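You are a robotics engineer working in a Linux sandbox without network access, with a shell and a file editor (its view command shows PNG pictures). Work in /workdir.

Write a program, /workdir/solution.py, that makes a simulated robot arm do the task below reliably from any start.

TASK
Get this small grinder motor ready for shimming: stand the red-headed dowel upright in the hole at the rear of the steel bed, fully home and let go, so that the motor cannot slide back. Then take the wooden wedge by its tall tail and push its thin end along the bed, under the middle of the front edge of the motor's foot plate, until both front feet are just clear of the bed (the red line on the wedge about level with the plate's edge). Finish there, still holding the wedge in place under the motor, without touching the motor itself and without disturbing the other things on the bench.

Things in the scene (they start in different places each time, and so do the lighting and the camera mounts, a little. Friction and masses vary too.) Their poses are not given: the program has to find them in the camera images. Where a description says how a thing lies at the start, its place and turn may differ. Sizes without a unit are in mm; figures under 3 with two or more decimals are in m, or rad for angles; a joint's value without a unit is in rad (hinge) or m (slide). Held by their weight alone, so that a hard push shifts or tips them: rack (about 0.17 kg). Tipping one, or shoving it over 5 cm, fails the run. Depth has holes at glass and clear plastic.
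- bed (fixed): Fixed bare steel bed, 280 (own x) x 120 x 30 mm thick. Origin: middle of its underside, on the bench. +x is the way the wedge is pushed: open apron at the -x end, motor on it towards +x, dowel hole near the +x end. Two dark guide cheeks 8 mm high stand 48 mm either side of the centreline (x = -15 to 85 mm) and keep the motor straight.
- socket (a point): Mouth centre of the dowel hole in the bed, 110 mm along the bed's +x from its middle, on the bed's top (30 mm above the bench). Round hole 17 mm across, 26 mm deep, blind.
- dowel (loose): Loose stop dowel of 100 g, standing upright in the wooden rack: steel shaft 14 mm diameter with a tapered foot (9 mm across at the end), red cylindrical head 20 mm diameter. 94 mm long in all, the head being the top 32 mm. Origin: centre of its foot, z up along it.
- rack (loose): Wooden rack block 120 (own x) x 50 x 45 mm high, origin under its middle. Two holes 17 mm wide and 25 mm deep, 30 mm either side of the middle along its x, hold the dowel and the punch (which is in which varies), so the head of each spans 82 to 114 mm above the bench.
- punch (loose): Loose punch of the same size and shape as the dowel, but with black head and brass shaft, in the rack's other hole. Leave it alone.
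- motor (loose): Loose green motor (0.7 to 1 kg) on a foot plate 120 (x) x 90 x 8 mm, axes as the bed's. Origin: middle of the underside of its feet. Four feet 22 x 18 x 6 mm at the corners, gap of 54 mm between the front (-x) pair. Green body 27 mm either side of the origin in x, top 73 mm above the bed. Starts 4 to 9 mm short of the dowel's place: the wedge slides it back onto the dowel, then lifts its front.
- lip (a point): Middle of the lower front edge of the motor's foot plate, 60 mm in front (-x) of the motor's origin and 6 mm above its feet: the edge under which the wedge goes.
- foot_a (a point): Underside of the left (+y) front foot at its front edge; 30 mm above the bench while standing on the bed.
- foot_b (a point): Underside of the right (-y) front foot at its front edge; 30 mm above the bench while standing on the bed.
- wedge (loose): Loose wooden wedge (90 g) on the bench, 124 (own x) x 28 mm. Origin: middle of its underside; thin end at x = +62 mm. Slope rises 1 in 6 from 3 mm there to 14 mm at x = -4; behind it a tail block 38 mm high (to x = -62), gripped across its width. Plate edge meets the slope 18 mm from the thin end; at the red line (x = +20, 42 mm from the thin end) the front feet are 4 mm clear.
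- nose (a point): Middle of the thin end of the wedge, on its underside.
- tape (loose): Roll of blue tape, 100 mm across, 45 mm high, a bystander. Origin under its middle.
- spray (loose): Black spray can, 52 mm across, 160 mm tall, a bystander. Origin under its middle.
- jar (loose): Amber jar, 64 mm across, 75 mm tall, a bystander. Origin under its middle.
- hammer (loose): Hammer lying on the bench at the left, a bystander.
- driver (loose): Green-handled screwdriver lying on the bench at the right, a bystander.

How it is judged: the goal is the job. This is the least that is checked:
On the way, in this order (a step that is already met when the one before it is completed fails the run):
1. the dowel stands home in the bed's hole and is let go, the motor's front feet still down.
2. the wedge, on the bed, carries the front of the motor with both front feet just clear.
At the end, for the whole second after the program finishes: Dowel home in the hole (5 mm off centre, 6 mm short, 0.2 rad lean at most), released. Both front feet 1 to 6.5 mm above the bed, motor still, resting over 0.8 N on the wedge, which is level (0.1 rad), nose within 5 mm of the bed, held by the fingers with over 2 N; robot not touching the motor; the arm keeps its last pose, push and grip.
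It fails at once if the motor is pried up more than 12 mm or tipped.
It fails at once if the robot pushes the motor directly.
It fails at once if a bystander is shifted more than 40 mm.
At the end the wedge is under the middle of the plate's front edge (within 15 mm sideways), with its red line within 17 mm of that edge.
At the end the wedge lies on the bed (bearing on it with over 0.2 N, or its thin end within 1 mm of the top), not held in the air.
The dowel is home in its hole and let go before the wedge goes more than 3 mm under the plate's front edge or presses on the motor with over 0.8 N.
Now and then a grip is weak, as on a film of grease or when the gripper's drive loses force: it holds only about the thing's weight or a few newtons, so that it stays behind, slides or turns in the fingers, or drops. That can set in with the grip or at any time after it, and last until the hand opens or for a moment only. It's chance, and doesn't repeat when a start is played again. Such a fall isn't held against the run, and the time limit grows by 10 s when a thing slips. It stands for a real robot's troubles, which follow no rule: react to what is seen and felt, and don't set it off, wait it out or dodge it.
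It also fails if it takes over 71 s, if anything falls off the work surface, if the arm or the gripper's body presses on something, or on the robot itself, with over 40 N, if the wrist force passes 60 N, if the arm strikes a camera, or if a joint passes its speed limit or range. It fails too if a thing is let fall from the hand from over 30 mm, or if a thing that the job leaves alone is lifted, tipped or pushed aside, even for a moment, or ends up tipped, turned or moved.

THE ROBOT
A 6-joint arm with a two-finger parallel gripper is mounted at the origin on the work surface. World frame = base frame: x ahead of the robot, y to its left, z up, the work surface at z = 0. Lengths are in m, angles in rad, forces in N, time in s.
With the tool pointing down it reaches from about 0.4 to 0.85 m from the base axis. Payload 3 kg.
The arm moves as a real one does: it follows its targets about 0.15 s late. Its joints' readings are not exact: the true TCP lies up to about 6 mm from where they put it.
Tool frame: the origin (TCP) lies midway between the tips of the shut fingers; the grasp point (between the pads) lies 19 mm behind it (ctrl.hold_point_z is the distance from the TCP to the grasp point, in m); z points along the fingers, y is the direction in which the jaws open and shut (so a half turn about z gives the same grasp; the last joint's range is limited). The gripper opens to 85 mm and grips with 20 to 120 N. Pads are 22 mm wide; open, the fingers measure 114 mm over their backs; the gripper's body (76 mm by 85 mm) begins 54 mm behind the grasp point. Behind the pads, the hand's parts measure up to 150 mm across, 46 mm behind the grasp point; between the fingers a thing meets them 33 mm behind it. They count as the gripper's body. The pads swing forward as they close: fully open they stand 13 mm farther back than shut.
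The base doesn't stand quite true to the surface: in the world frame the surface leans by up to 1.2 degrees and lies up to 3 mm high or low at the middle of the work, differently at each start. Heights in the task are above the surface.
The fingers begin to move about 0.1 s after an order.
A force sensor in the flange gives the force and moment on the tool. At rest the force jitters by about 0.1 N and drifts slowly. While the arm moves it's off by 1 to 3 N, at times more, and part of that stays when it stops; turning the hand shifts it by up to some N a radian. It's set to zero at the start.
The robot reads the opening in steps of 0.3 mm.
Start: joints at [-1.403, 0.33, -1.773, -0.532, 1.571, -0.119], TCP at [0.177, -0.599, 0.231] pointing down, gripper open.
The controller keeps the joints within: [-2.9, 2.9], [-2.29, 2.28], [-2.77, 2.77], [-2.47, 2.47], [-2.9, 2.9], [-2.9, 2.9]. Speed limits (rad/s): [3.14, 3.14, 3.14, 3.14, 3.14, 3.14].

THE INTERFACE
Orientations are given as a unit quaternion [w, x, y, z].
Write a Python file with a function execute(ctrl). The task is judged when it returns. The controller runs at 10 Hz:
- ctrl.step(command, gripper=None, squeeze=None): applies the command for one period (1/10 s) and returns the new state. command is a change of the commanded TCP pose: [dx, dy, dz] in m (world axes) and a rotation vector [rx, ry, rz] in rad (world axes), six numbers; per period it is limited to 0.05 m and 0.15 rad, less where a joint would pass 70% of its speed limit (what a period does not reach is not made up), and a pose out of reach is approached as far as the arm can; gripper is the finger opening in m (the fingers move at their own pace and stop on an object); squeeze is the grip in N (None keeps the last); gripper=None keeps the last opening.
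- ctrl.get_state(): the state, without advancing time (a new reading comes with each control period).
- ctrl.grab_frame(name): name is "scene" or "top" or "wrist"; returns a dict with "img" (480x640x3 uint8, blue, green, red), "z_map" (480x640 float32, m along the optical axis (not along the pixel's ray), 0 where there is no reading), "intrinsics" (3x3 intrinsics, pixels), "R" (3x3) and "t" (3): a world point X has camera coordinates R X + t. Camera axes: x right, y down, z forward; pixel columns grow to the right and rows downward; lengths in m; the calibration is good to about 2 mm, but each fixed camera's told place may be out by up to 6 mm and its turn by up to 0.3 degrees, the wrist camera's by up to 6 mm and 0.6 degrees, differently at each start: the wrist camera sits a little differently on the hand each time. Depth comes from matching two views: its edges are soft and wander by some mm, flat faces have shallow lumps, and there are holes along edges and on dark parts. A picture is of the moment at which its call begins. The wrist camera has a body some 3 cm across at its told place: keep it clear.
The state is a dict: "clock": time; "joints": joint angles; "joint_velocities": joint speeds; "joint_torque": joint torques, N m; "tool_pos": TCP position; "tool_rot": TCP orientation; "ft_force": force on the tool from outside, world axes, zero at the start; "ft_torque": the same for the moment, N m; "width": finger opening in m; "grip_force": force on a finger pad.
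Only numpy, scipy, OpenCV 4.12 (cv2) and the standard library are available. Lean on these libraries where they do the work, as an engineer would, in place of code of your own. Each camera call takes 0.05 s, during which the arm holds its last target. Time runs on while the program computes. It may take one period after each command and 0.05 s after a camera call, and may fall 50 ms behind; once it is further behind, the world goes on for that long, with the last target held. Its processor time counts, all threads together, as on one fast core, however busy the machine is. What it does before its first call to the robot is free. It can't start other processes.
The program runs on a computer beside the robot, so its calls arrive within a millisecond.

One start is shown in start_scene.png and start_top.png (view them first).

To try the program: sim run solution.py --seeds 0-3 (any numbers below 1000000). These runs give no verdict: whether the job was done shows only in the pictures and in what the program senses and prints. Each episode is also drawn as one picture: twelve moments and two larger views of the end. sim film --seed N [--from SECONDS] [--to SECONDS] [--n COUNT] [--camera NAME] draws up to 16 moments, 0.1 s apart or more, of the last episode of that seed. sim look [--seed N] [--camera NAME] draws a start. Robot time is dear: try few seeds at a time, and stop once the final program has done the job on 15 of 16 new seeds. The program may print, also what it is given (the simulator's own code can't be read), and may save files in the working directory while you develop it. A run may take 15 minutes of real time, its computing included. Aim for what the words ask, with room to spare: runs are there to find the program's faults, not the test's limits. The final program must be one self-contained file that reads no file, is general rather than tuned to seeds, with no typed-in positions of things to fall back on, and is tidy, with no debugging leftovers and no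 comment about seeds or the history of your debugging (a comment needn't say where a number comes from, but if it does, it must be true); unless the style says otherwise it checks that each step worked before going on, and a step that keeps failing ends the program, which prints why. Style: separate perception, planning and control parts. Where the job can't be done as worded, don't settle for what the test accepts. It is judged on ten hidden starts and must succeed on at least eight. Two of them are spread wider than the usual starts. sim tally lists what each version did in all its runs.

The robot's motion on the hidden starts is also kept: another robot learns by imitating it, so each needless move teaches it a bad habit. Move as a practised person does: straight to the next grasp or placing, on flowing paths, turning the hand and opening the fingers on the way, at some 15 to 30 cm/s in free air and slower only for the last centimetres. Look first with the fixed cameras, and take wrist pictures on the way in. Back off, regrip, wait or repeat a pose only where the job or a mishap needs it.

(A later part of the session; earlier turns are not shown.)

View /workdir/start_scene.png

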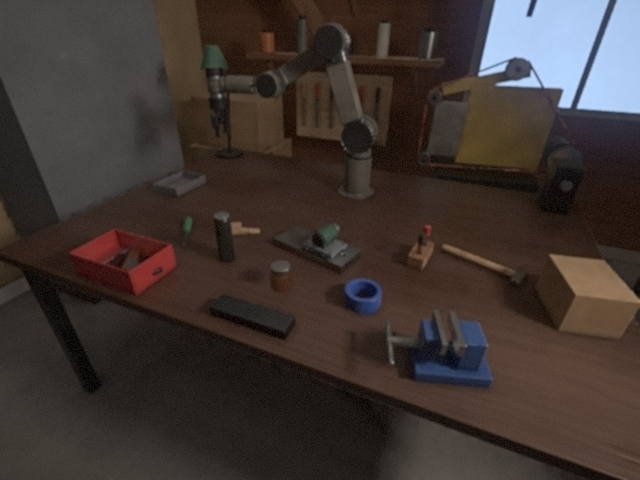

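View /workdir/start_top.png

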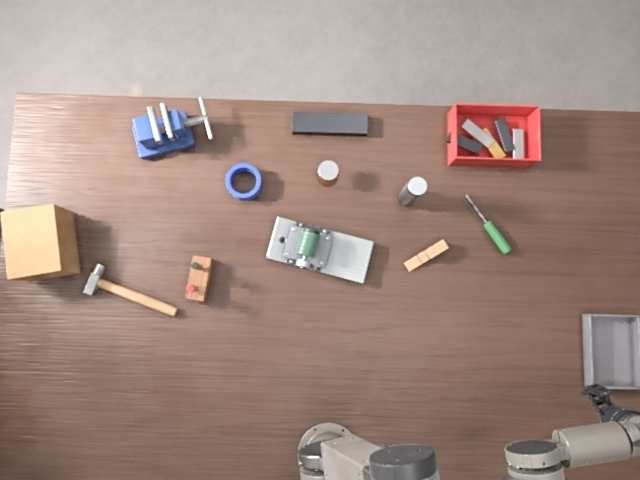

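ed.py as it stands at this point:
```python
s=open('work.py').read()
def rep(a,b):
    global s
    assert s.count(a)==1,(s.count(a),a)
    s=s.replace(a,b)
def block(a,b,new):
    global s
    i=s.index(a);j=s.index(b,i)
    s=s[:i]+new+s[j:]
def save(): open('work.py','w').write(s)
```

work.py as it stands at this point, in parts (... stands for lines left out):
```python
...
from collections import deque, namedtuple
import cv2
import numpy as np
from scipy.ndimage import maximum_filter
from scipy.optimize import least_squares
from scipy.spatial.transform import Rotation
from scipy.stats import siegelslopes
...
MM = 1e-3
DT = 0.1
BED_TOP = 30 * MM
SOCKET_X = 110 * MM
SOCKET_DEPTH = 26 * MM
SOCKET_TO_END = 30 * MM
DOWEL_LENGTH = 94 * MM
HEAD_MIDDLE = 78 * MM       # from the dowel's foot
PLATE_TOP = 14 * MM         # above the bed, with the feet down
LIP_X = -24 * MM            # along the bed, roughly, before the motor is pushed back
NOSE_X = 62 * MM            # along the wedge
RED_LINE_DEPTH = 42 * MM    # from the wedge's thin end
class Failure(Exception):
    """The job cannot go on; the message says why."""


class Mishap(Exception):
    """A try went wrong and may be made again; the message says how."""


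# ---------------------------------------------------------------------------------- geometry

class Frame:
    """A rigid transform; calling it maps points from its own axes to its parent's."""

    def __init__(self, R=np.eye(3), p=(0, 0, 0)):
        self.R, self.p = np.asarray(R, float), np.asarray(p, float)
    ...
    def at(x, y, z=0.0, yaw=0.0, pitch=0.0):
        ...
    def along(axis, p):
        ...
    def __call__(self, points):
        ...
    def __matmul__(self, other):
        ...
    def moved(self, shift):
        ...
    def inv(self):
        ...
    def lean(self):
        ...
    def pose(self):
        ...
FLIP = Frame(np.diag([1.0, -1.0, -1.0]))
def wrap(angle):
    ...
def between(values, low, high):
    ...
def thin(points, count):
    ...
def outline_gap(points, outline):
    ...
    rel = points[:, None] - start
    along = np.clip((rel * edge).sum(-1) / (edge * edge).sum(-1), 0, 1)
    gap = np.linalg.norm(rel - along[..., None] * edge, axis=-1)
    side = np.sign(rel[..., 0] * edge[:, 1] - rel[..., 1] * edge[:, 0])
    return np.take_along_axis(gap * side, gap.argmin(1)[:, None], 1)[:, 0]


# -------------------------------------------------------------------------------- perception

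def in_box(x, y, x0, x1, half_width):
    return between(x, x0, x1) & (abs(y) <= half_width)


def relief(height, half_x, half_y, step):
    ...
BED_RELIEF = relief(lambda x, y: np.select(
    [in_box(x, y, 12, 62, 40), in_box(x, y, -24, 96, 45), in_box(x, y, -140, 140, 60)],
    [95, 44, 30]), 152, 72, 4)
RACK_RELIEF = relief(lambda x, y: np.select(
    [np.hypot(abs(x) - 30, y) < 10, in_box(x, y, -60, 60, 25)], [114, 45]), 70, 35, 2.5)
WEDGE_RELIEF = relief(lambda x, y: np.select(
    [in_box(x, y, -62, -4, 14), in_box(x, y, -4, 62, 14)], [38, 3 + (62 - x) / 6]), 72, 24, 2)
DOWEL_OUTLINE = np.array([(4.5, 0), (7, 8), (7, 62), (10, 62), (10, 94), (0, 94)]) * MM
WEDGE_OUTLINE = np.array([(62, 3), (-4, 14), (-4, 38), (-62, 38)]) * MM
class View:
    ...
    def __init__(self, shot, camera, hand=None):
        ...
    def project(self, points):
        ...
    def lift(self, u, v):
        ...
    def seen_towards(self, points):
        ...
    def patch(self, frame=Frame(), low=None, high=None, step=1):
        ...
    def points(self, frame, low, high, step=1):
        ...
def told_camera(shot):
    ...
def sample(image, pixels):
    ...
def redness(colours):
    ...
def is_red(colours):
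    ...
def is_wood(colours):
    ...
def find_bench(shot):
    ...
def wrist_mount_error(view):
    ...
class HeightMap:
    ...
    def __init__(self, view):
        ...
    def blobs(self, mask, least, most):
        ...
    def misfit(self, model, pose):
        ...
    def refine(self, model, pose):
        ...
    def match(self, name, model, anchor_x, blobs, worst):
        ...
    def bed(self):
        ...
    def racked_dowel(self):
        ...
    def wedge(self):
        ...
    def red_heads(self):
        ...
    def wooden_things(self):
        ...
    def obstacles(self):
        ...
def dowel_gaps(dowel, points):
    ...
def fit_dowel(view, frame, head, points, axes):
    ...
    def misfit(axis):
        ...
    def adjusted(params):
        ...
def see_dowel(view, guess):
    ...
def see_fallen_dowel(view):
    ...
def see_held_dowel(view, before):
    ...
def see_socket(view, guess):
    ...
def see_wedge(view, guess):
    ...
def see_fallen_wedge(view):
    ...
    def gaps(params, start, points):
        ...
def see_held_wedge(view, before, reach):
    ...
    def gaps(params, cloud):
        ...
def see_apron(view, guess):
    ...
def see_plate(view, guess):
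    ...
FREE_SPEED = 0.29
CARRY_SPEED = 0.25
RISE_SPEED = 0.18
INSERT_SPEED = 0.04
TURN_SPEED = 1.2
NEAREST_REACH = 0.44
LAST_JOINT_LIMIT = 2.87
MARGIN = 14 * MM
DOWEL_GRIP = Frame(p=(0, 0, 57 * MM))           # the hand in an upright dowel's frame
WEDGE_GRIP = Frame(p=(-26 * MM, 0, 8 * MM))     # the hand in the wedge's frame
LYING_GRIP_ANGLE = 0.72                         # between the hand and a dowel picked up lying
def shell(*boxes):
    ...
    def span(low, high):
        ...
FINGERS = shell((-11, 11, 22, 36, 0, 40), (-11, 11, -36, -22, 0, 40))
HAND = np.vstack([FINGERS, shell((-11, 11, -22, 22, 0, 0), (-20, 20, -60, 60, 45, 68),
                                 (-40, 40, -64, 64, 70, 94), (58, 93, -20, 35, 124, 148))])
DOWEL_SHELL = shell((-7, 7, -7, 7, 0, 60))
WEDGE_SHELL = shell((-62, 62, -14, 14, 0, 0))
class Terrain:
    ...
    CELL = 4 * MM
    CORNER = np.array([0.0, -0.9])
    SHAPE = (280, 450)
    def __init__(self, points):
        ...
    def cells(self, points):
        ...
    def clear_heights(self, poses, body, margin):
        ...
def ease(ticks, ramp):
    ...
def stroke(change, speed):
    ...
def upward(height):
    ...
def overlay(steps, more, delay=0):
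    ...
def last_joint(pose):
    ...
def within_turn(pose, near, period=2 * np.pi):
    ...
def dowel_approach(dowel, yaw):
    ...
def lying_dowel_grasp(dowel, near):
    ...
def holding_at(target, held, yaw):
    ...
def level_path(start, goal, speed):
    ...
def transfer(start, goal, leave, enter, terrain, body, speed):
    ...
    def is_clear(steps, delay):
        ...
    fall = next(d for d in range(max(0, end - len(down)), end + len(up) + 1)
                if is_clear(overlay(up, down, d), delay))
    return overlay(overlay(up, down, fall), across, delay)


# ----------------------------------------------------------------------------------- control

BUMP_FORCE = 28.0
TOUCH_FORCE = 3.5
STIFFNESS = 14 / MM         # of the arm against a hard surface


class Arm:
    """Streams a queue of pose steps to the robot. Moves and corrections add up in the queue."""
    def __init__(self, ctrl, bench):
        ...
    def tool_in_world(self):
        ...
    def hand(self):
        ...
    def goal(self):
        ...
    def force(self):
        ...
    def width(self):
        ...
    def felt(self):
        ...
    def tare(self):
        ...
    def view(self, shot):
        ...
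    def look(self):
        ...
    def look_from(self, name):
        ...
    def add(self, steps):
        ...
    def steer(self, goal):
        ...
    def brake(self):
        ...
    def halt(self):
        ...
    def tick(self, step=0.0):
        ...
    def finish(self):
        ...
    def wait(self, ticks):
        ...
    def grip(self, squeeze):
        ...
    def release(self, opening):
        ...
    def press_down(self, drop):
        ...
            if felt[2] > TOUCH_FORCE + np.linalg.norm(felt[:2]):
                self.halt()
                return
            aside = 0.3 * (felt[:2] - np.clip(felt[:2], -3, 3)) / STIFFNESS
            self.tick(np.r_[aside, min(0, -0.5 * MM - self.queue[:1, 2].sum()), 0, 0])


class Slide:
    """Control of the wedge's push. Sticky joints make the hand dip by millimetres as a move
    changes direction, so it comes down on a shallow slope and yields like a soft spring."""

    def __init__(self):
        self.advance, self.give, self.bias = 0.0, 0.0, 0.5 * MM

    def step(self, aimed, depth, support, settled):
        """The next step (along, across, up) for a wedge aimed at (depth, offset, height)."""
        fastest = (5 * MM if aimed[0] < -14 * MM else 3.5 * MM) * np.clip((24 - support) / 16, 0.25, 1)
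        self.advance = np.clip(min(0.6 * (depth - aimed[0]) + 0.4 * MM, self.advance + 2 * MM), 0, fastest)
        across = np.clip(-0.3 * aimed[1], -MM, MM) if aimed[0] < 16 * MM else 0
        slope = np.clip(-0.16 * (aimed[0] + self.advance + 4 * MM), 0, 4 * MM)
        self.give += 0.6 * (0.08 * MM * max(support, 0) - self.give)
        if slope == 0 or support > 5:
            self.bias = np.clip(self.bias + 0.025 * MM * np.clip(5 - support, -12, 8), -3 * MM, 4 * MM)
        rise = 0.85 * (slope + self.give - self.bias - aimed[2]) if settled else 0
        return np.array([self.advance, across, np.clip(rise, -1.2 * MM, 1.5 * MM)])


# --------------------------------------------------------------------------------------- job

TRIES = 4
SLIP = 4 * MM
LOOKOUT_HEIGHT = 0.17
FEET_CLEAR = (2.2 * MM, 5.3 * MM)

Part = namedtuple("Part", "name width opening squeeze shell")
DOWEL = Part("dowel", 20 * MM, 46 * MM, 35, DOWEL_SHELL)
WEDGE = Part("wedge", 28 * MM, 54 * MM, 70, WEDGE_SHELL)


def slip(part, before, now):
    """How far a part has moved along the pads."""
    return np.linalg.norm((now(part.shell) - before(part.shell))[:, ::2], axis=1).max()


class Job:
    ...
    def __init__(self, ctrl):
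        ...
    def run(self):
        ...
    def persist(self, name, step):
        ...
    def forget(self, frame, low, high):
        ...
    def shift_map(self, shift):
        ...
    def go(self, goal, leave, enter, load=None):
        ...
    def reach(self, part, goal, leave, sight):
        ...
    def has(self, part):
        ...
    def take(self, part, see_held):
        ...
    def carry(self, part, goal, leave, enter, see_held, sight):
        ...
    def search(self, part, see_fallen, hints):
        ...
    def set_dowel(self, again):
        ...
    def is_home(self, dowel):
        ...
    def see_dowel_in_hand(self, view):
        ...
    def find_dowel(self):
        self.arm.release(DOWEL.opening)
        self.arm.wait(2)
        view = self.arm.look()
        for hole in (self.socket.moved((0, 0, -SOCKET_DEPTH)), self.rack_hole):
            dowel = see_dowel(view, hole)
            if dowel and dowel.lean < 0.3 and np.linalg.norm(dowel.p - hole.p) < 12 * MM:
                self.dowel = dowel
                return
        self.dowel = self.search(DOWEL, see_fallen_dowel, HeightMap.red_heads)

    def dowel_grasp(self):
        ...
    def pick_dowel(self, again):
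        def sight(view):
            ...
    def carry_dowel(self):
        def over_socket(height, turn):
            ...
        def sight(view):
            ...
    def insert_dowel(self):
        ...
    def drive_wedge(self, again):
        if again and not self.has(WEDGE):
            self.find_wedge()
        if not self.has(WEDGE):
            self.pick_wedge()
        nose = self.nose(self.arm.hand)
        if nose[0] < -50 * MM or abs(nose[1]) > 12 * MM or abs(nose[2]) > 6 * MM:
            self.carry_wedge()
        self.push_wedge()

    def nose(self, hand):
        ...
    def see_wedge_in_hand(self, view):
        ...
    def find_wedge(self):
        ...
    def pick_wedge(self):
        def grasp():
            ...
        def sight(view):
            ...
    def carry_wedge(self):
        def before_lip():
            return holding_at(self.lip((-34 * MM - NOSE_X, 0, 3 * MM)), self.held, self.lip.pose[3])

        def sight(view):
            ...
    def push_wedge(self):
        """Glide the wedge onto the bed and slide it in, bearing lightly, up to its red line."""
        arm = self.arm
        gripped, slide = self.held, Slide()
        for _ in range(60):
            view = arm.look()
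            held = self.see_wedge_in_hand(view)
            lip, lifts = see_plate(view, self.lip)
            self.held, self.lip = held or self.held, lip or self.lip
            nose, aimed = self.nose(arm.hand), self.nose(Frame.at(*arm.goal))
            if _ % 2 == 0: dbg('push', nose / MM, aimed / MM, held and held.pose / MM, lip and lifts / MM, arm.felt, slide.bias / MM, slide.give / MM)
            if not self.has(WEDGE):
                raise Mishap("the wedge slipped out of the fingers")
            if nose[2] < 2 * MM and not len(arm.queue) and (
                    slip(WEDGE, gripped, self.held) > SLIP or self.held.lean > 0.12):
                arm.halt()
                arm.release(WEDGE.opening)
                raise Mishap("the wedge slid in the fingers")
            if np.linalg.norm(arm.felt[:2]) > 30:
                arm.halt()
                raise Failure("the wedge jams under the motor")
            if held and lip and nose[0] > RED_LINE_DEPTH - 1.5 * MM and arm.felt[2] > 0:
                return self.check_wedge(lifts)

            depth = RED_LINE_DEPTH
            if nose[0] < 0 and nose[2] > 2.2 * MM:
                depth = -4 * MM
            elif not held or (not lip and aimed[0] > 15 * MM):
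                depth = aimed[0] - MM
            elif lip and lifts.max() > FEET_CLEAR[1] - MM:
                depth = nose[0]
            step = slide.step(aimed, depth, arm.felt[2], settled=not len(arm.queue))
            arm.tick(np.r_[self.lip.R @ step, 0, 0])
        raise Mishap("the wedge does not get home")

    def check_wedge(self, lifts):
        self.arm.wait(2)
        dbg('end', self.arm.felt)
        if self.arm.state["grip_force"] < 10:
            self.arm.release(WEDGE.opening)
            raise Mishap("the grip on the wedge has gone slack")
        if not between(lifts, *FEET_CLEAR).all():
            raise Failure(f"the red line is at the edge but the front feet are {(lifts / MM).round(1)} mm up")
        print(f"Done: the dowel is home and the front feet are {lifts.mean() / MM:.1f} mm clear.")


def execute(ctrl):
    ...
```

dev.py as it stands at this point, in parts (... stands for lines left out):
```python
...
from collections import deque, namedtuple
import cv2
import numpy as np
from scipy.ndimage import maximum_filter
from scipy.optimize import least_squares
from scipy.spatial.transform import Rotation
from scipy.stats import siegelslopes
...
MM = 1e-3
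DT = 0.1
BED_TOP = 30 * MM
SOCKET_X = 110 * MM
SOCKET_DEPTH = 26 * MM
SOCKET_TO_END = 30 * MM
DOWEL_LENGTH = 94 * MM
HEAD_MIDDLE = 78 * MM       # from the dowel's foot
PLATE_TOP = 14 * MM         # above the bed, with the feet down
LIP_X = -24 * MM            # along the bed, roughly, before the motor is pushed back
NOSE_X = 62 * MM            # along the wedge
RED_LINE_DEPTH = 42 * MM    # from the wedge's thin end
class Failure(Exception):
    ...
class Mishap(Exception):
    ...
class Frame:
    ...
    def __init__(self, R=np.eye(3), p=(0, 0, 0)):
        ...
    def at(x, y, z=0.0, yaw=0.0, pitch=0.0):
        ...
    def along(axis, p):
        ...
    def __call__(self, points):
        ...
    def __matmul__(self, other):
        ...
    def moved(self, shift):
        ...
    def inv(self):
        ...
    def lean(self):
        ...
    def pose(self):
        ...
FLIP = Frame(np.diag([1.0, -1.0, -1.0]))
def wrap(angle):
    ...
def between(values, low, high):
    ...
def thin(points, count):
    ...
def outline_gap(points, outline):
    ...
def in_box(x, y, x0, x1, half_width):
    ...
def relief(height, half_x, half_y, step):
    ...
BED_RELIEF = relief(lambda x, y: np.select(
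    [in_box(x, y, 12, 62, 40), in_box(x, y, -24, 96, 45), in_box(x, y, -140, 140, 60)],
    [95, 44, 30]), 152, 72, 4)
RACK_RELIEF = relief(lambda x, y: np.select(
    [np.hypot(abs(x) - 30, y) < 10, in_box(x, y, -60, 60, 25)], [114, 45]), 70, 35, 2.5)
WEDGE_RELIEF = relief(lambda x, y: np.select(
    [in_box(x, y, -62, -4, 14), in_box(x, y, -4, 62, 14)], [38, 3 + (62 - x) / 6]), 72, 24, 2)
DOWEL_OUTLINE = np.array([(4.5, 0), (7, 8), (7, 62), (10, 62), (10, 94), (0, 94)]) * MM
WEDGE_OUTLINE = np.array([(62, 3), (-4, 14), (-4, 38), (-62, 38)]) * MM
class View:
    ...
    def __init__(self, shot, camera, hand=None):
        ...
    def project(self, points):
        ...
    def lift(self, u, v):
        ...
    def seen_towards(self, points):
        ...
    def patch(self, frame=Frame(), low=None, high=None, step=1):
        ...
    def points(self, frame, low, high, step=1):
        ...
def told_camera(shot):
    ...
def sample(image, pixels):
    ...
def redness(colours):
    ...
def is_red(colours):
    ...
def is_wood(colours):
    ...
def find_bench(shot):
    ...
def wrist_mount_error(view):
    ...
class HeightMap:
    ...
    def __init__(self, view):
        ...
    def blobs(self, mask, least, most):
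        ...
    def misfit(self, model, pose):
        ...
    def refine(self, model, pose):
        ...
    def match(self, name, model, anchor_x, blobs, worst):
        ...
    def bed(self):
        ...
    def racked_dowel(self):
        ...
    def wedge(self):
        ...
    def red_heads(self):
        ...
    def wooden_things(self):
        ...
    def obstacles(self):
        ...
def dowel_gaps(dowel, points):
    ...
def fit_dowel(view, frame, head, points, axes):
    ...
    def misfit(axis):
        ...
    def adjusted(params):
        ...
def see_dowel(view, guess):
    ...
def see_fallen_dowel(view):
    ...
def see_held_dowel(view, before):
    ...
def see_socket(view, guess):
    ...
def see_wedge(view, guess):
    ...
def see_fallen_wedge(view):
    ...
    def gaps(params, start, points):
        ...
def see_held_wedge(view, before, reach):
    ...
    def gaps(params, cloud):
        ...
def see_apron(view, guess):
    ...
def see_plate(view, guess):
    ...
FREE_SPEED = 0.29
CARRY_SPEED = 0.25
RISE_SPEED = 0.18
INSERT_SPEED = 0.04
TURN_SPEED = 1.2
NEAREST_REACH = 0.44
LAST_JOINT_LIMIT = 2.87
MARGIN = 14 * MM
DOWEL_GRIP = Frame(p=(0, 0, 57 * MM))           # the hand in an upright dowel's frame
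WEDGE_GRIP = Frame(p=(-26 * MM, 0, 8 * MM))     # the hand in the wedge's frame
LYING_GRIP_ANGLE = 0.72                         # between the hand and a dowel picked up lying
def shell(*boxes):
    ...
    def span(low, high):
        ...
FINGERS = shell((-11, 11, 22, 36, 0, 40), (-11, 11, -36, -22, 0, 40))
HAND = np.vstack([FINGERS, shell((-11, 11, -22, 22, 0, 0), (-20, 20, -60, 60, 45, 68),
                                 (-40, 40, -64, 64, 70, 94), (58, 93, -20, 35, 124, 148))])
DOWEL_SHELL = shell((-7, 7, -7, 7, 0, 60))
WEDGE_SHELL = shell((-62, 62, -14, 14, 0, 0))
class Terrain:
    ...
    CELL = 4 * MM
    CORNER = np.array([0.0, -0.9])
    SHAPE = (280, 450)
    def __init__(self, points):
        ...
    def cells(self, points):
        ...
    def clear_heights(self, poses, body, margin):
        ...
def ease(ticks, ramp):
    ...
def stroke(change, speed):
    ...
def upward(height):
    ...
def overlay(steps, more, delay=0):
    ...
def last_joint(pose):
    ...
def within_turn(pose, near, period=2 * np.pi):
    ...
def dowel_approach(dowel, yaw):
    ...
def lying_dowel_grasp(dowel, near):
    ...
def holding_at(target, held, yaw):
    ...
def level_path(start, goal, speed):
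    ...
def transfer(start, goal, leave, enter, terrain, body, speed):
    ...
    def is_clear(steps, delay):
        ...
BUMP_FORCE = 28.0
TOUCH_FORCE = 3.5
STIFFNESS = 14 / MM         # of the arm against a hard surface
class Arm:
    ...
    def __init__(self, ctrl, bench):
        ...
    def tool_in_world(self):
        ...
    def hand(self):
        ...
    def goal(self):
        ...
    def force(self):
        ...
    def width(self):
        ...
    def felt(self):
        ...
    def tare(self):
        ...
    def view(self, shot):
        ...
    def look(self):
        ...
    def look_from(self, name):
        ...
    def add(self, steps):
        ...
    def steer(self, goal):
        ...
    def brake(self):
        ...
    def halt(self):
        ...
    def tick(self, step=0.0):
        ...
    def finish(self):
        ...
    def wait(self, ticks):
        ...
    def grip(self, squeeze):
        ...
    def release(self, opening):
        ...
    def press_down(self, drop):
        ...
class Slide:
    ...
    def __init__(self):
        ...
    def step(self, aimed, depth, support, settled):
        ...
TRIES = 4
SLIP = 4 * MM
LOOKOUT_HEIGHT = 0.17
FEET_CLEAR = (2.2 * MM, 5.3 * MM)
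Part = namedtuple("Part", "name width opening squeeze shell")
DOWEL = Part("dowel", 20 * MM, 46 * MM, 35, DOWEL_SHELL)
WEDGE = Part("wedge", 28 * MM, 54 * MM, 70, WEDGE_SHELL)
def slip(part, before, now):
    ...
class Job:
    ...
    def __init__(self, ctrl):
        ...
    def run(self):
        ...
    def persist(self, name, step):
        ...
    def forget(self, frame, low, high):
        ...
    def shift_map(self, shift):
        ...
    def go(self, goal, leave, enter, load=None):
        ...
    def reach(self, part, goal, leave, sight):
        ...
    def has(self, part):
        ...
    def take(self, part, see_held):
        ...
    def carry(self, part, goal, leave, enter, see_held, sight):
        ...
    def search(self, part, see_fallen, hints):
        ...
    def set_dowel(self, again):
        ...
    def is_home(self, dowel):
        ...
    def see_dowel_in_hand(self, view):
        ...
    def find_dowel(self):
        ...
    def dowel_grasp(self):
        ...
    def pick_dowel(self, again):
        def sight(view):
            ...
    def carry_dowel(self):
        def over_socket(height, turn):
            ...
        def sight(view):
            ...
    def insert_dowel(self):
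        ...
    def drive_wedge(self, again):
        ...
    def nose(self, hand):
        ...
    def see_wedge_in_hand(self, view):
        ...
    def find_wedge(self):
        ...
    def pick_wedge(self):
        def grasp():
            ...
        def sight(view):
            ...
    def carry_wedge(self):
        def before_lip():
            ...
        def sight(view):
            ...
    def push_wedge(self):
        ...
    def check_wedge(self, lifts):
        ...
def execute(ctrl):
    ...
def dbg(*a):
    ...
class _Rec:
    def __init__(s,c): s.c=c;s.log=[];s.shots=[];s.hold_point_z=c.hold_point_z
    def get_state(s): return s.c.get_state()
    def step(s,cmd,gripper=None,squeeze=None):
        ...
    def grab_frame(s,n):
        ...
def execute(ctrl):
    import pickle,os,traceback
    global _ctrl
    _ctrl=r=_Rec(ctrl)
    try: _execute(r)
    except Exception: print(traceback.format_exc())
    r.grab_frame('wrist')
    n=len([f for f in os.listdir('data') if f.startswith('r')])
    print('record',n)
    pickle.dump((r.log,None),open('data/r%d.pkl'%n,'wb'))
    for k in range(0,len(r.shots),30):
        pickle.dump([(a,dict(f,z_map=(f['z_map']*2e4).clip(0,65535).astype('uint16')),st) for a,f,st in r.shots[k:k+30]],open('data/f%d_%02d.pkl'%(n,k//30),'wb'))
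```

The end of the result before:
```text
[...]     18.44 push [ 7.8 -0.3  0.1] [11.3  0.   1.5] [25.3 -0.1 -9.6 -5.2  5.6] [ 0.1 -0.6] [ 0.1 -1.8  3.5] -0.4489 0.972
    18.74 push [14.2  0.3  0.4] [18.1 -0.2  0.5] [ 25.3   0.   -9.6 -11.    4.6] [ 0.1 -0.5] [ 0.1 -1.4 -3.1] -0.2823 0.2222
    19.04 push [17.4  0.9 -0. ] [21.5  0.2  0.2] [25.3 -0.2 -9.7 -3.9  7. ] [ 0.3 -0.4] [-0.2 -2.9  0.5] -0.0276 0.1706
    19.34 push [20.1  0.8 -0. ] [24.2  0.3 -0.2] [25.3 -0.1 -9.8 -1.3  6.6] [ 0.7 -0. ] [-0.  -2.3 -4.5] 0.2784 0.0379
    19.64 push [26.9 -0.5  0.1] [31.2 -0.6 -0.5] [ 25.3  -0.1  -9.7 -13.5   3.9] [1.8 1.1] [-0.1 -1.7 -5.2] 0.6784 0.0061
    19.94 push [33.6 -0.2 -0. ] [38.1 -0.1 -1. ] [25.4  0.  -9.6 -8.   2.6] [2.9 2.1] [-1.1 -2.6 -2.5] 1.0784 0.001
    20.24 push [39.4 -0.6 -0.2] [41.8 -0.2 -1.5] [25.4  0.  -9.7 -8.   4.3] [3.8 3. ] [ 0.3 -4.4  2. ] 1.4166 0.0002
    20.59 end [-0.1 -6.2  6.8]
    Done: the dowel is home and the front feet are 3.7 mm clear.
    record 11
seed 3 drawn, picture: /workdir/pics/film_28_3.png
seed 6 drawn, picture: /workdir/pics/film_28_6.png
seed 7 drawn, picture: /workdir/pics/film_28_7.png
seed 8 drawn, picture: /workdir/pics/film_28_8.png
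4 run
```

```bash
cd /workdir; cat > e5.py <<'E'
from ed import *
block('class Slide:','# -----------','''class Slide:
    """Control of the wedge's push. Sticky joints make the hand dip by millimetres as a move
    changes direction, so it runs in level, comes down on a shallow slope and yields to force."""

    RUN_IN_HEIGHT = 3.2 * MM

    def __init__(self):
        self.advance, self.give = 0.0, 0.0
        self.height = self.RUN_IN_HEIGHT
        self.landed = False

    def step(self, aimed, depth, support, settled):
        """The next step (along, across, up) for a wedge aimed at (depth, offset, height)."""
        fastest = (6 * MM if aimed[0] < -22 * MM else 3.8 * MM) * np.clip((24 - support) / 16, 0.25, 1)
        self.advance = np.clip(min(0.6 * (depth - aimed[0]) + 0.4 * MM, self.advance + 3 * MM), 0, fastest)
        across = np.clip(-0.3 * aimed[1], -MM, MM) if aimed[0] < 16 * MM else 0

        slope = np.clip(-0.16 * (aimed[0] + self.advance), 0, self.RUN_IN_HEIGHT)
        self.landed = self.landed or support > 4 or slope == 0 or self.advance < 0.5 * MM
        if self.landed:
            # Near the end, a target left above the bed would let the wedge creep up off it.
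            wanted = 13 if aimed[0] > 30 * MM and self.height > -0.3 * MM else 6
            self.height = np.clip(self.height + 0.025 * MM * np.clip(support - wanted, -10, 12), -4 * MM, 4 * MM)
        else:
            self.height = slope
        self.give += 0.6 * (0.08 * MM * max(support, 0) - self.give)
        rise = 0.85 * (self.height + self.give - aimed[2]) if settled else 0
        return np.array([self.advance, across, np.clip(rise, -1.2 * MM, 1.5 * MM)])


''')
rep('slide.bias','slide.height')
rep('(-34 * MM - NOSE_X, 0, 3 * MM)','(-44 * MM - NOSE_X, 0, Slide.RUN_IN_HEIGHT)')
rep('nose[0] < -50 * MM or','nose[0] < -55 * MM or')
rep('BUMP_FORCE = 28.0','BUMP_FORCE = 35.0')
rep('gripped, slide = self.held, Slide()','gripped, slide, steady = self.held, Slide(self.nose(self.arm.hand)[2]), 0')
rep('''            if held and lip and nose[0] > RED_LINE_DEPTH - 1.5 * MM and arm.felt[2] > 0:
                return self.check_wedge(lifts)
''','''            bearing = arm.felt[2] > (1.5 if aimed[2] < 0.6 * MM else 9)
            steady = steady + 1 if bearing and nose[0] > RED_LINE_DEPTH - 2.5 * MM else 0
            if steady >= 3 and held and lip:
                return self.check_wedge(lifts)
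''')
rep('''    def __init__(self):
        self.advance, self.give = 0.0, 0.0
        self.height = self.RUN_IN_HEIGHT
        self.landed = False
''','''    def __init__(self, height):
        self.advance, self.give, self.height = 0.0, 0.0, 0.0
        self.landed = height < MM
''')
rep('''        self.arm.wait(2)
        dbg('end', self.arm.felt)
''','')
rep('for _ in range(60):','for _ in range(70):')
rep("if _ % 2 == 0: dbg('push', nose / MM, aimed / MM, held and held.pose / MM,","if _ % 2 == 0: dbg('push', nose / MM, aimed / MM, bool(held),")
rep("if nose[0] < 0 and nose[2] > 2.2 * MM:","if nose[0] < 0 and nose[2] > 2.4 * MM:")
save()
s=open('harness.txt').read()
s=s.replace("    r.grab_frame('wrist')\n","""    f0=r.get_state();[r.step(np.zeros(6)) for _ in range(10)];f1=r.get_state()
    print('after 1s: dF',f1['ft_force']-f0['ft_force'],'dp',(f1['tool_pos']-f0['tool_pos'])*1e3,'grip',round(f1['grip_force']))
    r.grab_frame('wrist')
""")
open('harness.txt','w').write(s)
E
python3 e5.py; cat work.py harness.txt > dev.py; sim run dev.py --seeds 3,6,8,9,10 | grep -v -E " carry .*False|steer|sight|lack|drawn" | cut -c1-150
```

```text
seed 3: ran (21.74 s, 0.14 s of it while the program computed)
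  peaks (forces smoothed over 0.04 s; joint_speed as a share of its limit): {'wrist_N': 14.29, 'joint_speed': 0.4}
  printed:
    5.29 take 0.0192 34.6991 [  1.6  -0.3 -58.2  -0.  -14.1]
    9.49 inserted [  0.3   0.4 -26.6] [  1.4   0.9 -58.1   0.1 -10.4]
    9.84 released (array([  0.3,  -0.2, -26.5]), np.float64(0.010851027444692638))
    13.59 take 0.027 69.6523 [25.  -0.1 -9.6 11.7  4.9]
    15.49 push [-50.6   0.4  22.9] [-43.9  -0.4   3.2] True None [-0.5 -1.  -0.8] 0.0 0.0
    15.79 push [-41.9   0.3   7.4] [-34.9   0.1   3.1] True None [ 0.8 -0.6 -1. ] 3.2 0.0
    16.09 push [-30.    0.5   3.5] [-22.8   0.3   3.2] True None [-1.  -1.3 -1.2] 3.2 0.0
    16.39 push [-14.3  -0.4   0.9] [-9.5 -1.5  2.2] True [-0.2 -0.4] [ 0.  -0.9 -1.1] 2.0969 0.0
    16.69 push [-6.5  0.3  0.5] [-2.1 -0.1  0.4] True [-0.1 -0.2] [-1.1 -0.1 -0. ] 0.3406 0.0
    16.99 push [ 0.6 -0.9  0.7] [ 5.2 -0.9  0.1] True [-0.  -0.1] [-0.8  0.8 -0.5] 0.0152 0.0
    17.29 push [ 7.8 -0.   0.5] [12.3  0.  -0.2] True [ 0.1 -0.1] [-0.  -0.7 -1.1] -0.3 0.0
    17.59 push [15.   0.2  0.1] [19.5  0.1 -0.7] True [ 0.  -0.1] [-0.3 -0.5 -1.2] -0.6448 0.0
    17.89 push [17.8 -0.2 -0.1] [22.7 -0.1 -1. ] True [-0. -0.] [-0.3 -2.   0.1] -0.9872 0.0
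    18.19 push [18.7  0.  -0.1] [23.5  0.3 -1.2] True [ 0.2 -0. ] [ 0.5 -5.7  3.7] -1.2409 0.0851
    18.49 push [25.5 -0.1 -0. ] [30.3  0.2 -1. ] True [1.3 1.1] [-0.3 -4.6  5.2] -1.298 0.3732
    18.79 push [33.2  0.3 -0. ] [37.9  0.6 -0.9] True [2.4 2.5] [-0.2 -4.5  4.7] -1.3325 0.4197
    19.09 push [39.7  0.3 -0.1] [41.8  0.5 -1.1] True [3.7 3.5] [-0.  -4.9  5.5] -1.382 0.4119
    19.39 push [42.1  0.4 -0.1] [42.6  0.6 -0.9] True [4.  3.8] [ 0.  -5.1  5.7] -1.4123 0.4249
    Done: the dowel is home and the front feet are 3.9 mm clear.
    after 1s: dF [ 0.3 -0.1  0.2] dp [-0.   0.2 -0. ] grip 70
    record 13
seed 6: ran (23.7 s, 0.15 s of it while the program computed)
  peaks (forces smoothed over 0.04 s; joint_speed as a share of its limit): {'wrist_N': 19.43, 'joint_speed': 0.26}
  printed:
    5.60 take 0.0192 34.8216 [  1.1   0.6 -58.    0.  -11.2]
    10.10 inserted [  0.1  -0.4 -26.4] [  1.1   0.4 -57.9   0.1 -13. ]
    10.45 released (array([  0.2,  -0.6, -26.4]), np.float64(0.005535793605603883))
    14.60 take 0.027 69.545 [25.2 -0.1 -9.4 17.   3.4]
    17.15 push [-50.6  -2.5  21.8] [-43.9  -0.5   3.2] True None [-0.7  0.1  0.9] 0.0 0.0
    17.45 push [-41.9   0.2   7.8] [-34.9   0.7   3.2] True None [-0.6  0.6 -0.3] 3.2 0.0227
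    17.75 push [-30.1  -0.3   4. ] [-23.   -0.1   3.2] True None [ 0.2  0.2 -1.2] 3.2 0.0036
    18.05 push [-18.2  -0.    3.1] [-13.1   0.2   2.1] True None [-1.1 -0.4 -0.9] 2.0953 0.0006
    18.35 push [-11.2  -1.2   2.6] [-6.5 -0.9  1. ] True [-0.1 -0.1] [-0.2 -0.6  0.2] 0.9862 0.0001
    18.65 push [-4.9  0.   1.4] [-1.   0.3  0.2] True [ 0. -0.] [ 0.1  0.  -0.8] 0.1572 0.0046
    18.95 push [1.7 0.2 0.7] [ 6.1  0.2 -0.1] True [ 0.1 -0.1] [-0.4 -0.4 -0.4] -0.1749 0.0007
    19.25 push [ 9.  -0.1  0.3] [13.5  0.  -0.4] True [0.1 0. ] [-0.2 -0.  -0.2] -0.5077 0.0001
    19.55 push [15.9  0.  -0.1] [20.4  0.2 -0.9] True [ 0.1 -0. ] [-0.4  0.2 -0. ] -0.8184 0.0
    19.85 push [18.  -0.3 -0.1] [22.9  0.1 -1.1] True [0.2 0. ] [-0.1 -2.8  2.9] -1.0807 0.0734
    20.15 push [23.5 -0.4 -0.1] [28.5  0.1 -0.9] True [1. 1.] [-0.4 -4.8  7.6] -1.1826 0.3077
    20.45 push [30.8 -0.6 -0.1] [35.5  0.2 -0.4] True [2.2 2.2] [-1.3 -5.5 12.7] -1.0373 0.6851
    20.75 push [36.6 -0.7 -0.1] [40.   0.2  0.4] True [3.2 3.1] [-1.  -6.8 16.3] -0.6328 1.0973
    21.05 push [40.1 -0.6 -0.1] [42.   0.4  1.1] True [3.8 3.6] [-1.3 -7.4 18.2] -0.0796 1.3433
    21.35 push [41.5 -1.1 -0.2] [42.7 -0.   1.5] True [3.9 3.9] [-0.4 -7.5 18.3] 0.1747 1.4257
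    Done: the dowel is home and the front feet are 3.9 mm clear.
    after 1s: dF [ 0.1 -0.2  0.4] dp [-0.   0.1 -0. ] grip 72
    record 14
seed 8: ran (22.2 s, 0.15 s of it while the program computed)
  peaks (forces smoothed over 0.04 s; joint_speed as a share of its limit): {'wrist_N': 14.17, 'joint_speed': 0.4}
  printed:
    5.20 take 0.0192 34.8173 [  1.6  -0.2 -57.5  -0.  -13.3]
    9.70 inserted [ -0.1  -0.3 -26.5] [  1.6   0.2 -57.4   0.  -11.7]
    10.05 released (array([ -0.2,  -1. , -26.5]), np.float64(0.008651474541459894))
    13.90 take 0.027 69.444 [24.4  0.1 -9.6 -3.7  2.2]
    15.95 push [-47.9   3.8  18. ] [-43.8   0.4   3.2] True None [ 0.4  0.5 -0. ] 0.0 0.0
    16.25 push [-41.7  -1.1   7.3] [-34.8  -0.8   3.1] True None [-0.9  0.7 -0.9] 3.2 0.0
    16.55 push [-30.8  -0.1   4. ] [-22.9   0.8   3.1] True None [-0.8  1.3 -0.6] 3.2 0.0
    16.85 push [-18.    0.8   0.9] [-13.2  -0.1   2.2] True [-0.7 -0.8] [-1.2  1.2  0.5] 2.1017 0.0
    17.15 push [-10.5   0.1   1.6] [-6.  -0.2  1.1] True [ 0.  -0.5] [-0.6  1.6  0.6] 0.9591 0.0095
    17.45 push [-3.3 -0.   1.1] [1.3 0.2 0.2] True [ 0.1 -0.4] [-0.2  1.6 -0.4] 0.1985 0.0125
    17.75 push [4.  0.7 0.8] [ 8.5  0.8 -0.1] True [ 0.3 -0.4] [-1.2  1.5 -0.4] -0.1194 0.002
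    18.05 push [11.   0.1  0.4] [15.4  0.3 -0.4] True [ 0.2 -0.5] [-0.9  1.  -0.1] -0.4338 0.0003
    18.35 push [17.6  0.   0. ] [22.4  0.1 -0.8] True [ 0.2 -0.4] [ 0.3 -0.7 -1.3] -0.75 0.0001
    18.65 push [18.3  0.2 -0.1] [23.1  0.5 -1.1] True [ 0.3 -0.4] [ 0.2 -2.4  1.5] -1.0703 0.0212
    18.95 push [25.4 -0.  -0. ] [30.2  0.4 -1. ] True [1.5 0.7] [ 0.  -3.1  4.6] -1.2557 0.1801
    19.25 push [32.9 -0.1 -0.1] [37.7  0.3 -0.9] True [2.7 2. ] [-0.4 -3.7  5.7] -1.2885 0.4097
    19.55 push [39.6  0.4 -0.2] [41.8  0.6 -0.9] True [3.7 3. ] [ 0.  -3.   5.8] -1.2886 0.4778
    19.85 push [41.8  0.2 -0.1] [42.4  0.3 -0.7] True [4.1 3.4] [ 0.3 -3.   5.4] -1.2882 0.4871
    Done: the dowel is home and the front feet are 3.8 mm clear.
    after 1s: dF [-0.5 -0.3 -0.4] dp [-0.1  0.2  0. ] grip 69
    record 16
seed 9: ran (21.54 s, 0.09 s of it while the program computed)
  peaks (forces smoothed over 0.04 s; joint_speed as a share of its limit): {'wrist_N': 13.28, 'joint_speed': 0.42}
  printed:
    5.04 take 0.0192 34.7006 [  0.8   0.6 -58.4   0.  -16.4]
    9.34 inserted [  0.5  -0.3 -26.1] [  1.    0.7 -58.4   0.1 -17.5]
    9.69 released (array([ -0.1,  -0.6, -26.1]), np.float64(0.011153826716150806))
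    13.14 take 0.027 68.9477 [25.2  0.1 -9.3  0.1  0.9]
    14.99 push [-44.5  -0.6  29.3] [-44.   -0.2   3.2] True None [ 0.8  0.2 -0. ] 0.0 0.0
    15.29 push [-42.1  -2.4  10.3] [-35.   -0.3   3.3] True None [-0.8 -0.4 -0.7] 3.2 0.0
    15.59 push [-30.   -0.3   3.3] [-23.    0.    3.2] True None [-0.  -0.4 -0.2] 3.2 0.0
    15.89 push [-17.7   1.4   0. ] [-13.3   0.4   2.3] True None [ 0.1 -0.3 -0.2] 2.1057 0.0106
    16.19 push [-9.2 -2.4  2. ] [-4.7 -2.1  1. ] True [ 0.3 -0.1] [-0.1  0.2 -0.6] 0.773 0.0017
    16.49 push [-2.  -0.8  0.9] [ 2.5 -0.3  0.1] True [ 0.2 -0.1] [ 0.2  0.2 -0.2] 0.0031 0.0101
    16.79 push [ 5.2 -0.6  0.5] [ 9.8 -0.2 -0.3] True [0.4 0.1] [ 0.1 -0.7 -0.1] -0.3282 0.0016
    17.09 push [12.2  0.   0.3] [16.7  0.2 -0.5] True [ 0.4 -0. ] [-0.4 -0.8 -0.9] -0.6365 0.0003
    17.39 push [17.2 -0.6 -0.1] [22.3 -0.3 -1.2] True [ 0.5 -0. ] [-3.  -6.6 16.9] -0.9618 0.0
    17.69 push [18.1 -1.6 -0. ] [22.6 -1.7 -0.3] True [0.5 0. ] [ 0.5 -2.  -0.6] -0.7533 0.49
    17.99 push [21.9 -1.2 -0. ] [26.9 -1.2 -0.9] True [1.1 0.7] [ 0.3 -3.1  0.8] -1.0846 0.0784
    18.29 push [29.5 -1.7 -0.1] [34.7 -1.4 -1.2] True [2.3 1.8] [ 0.4 -3.7  4.2] -1.3269 0.1015
    18.59 push [36.8 -2.  -0. ] [41.  -1.7 -1.1] True [3.4 3. ] [ 0.6 -3.7  6. ] -1.3779 0.3737
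    18.89 push [40.7 -1.7  0. ] [42.2 -1.5 -0.9] True [4.2 3.7] [ 0.9 -3.   6.4] -1.3887 0.4411
    19.19 push [41.7 -2.1  0.1] [42.6 -1.9 -0.9] True [4.2 4. ] [ 0.4 -4.5  6.3] -1.3828 0.4748
    Done: the dowel is home and the front feet are 4.1 mm clear.
    after 1s: dF [ 0.2  0.  -0.3] dp [-0.  0. -0.] grip 70
    record 15
seed 10: ran (23.14 s, 0.14 s of it while the program computed)
  peaks (forces smoothed over 0.04 s; joint_speed as a share of its limit): {'wrist_N': 11.52, 'joint_speed': 0.29}
  printed:
    5.29 take 0.0192 34.9417 [  0.7   0.8 -58.8   0.  -10.3]
    9.94 inserted [ -0.4  -0.6 -26.1] [  0.3   0.7 -58.8   0.1  -4.1]
    10.29 released (array([  0.1,  -0.9, -26.1]), np.float64(0.009727214284887185))
    14.34 take 0.027 69.3494 [25.2  0.1 -9.6  7.9  7.1]
    16.74 push [-50.9   4.2  26.4] [-44.    0.3   3.1] True None [ 0.2 -0.   0.7] 0.0 0.0
    17.04 push [-41.9   1.   13.3] [-35.    0.1   3.1] True None [ 0.1 -2.2 -1.2] 3.2 0.0179
    17.34 push [-30.4  -2.    5.4] [-23.   -0.4   3.2] True None [-1.  -0.9 -1.2] 3.2 0.0029
    17.64 push [-17.2  -0.3   4.7] [-11.9   1.4   2.3] True [-0.1 -0.3] [-0.5 -1.3 -1.1] 2.0959 0.0005
    17.94 push [-9.2  0.7  2.3] [-5.6  0.6  0.9] True [-0.  -0.2] [ 0.  -1.5 -1.4] 0.8479 0.0001
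    18.24 push [-2.7  1.3  0.6] [1.7 0.5 0.2] True [ 0.  -0.2] [-0.1 -1.7 -0.9] 0.1181 0.0
    18.54 push [4.2 1.4 0.1] [ 8.8  0.4 -0. ] True [ 0.1 -0.2] [-0.4 -3.5  7.6] -0.0992 0.2005
    18.84 push [11.2  1.5  0.2] [16.1  0.2  0.6] True [ 0.  -0.2] [-0.9 -3.5  9.6] -0.0033 0.5743
    19.14 push [17.3  1.7  0. ] [21.7  0.1  1. ] True [ 0.  -0.2] [-0.6 -4.8 10.8] 0.2047 0.7904
    19.44 push [17.5  1.5  1.3] [22.   1.3  0.5] True [1.2 1. ] [ 0.1 -2.3 -4.6] 0.0746 0.3337
    19.74 push [22.8  1.4  0.8] [27.6  1.6 -0.3] True [1.8 1.5] [ 0.  -2.2 -4.7] -0.4254 0.0534
    20.04 push [30.5  1.2  0.1] [35.   1.4 -0.9] True [2.3 2.2] [-0.9 -3.7 -4. ] -0.9254 0.0085
    20.34 push [37.8  1.1  0. ] [41.2  1.7 -1.3] True [3.4 3.1] [-0.9 -3.6  2.4] -1.3618 0.0014
    20.64 push [41.4  1.  -0.1] [42.5  1.7 -1.1] True [3.9 3.6] [-0.6 -4.6  6. ] -1.4303 0.3749
    Done: the dowel is home and the front feet are 3.9 mm clear.
    after 1s: dF [ 2.2 -0.4  5.7] dp [-0.   0.2 -0. ] grip 71
    record 17
5 run
```

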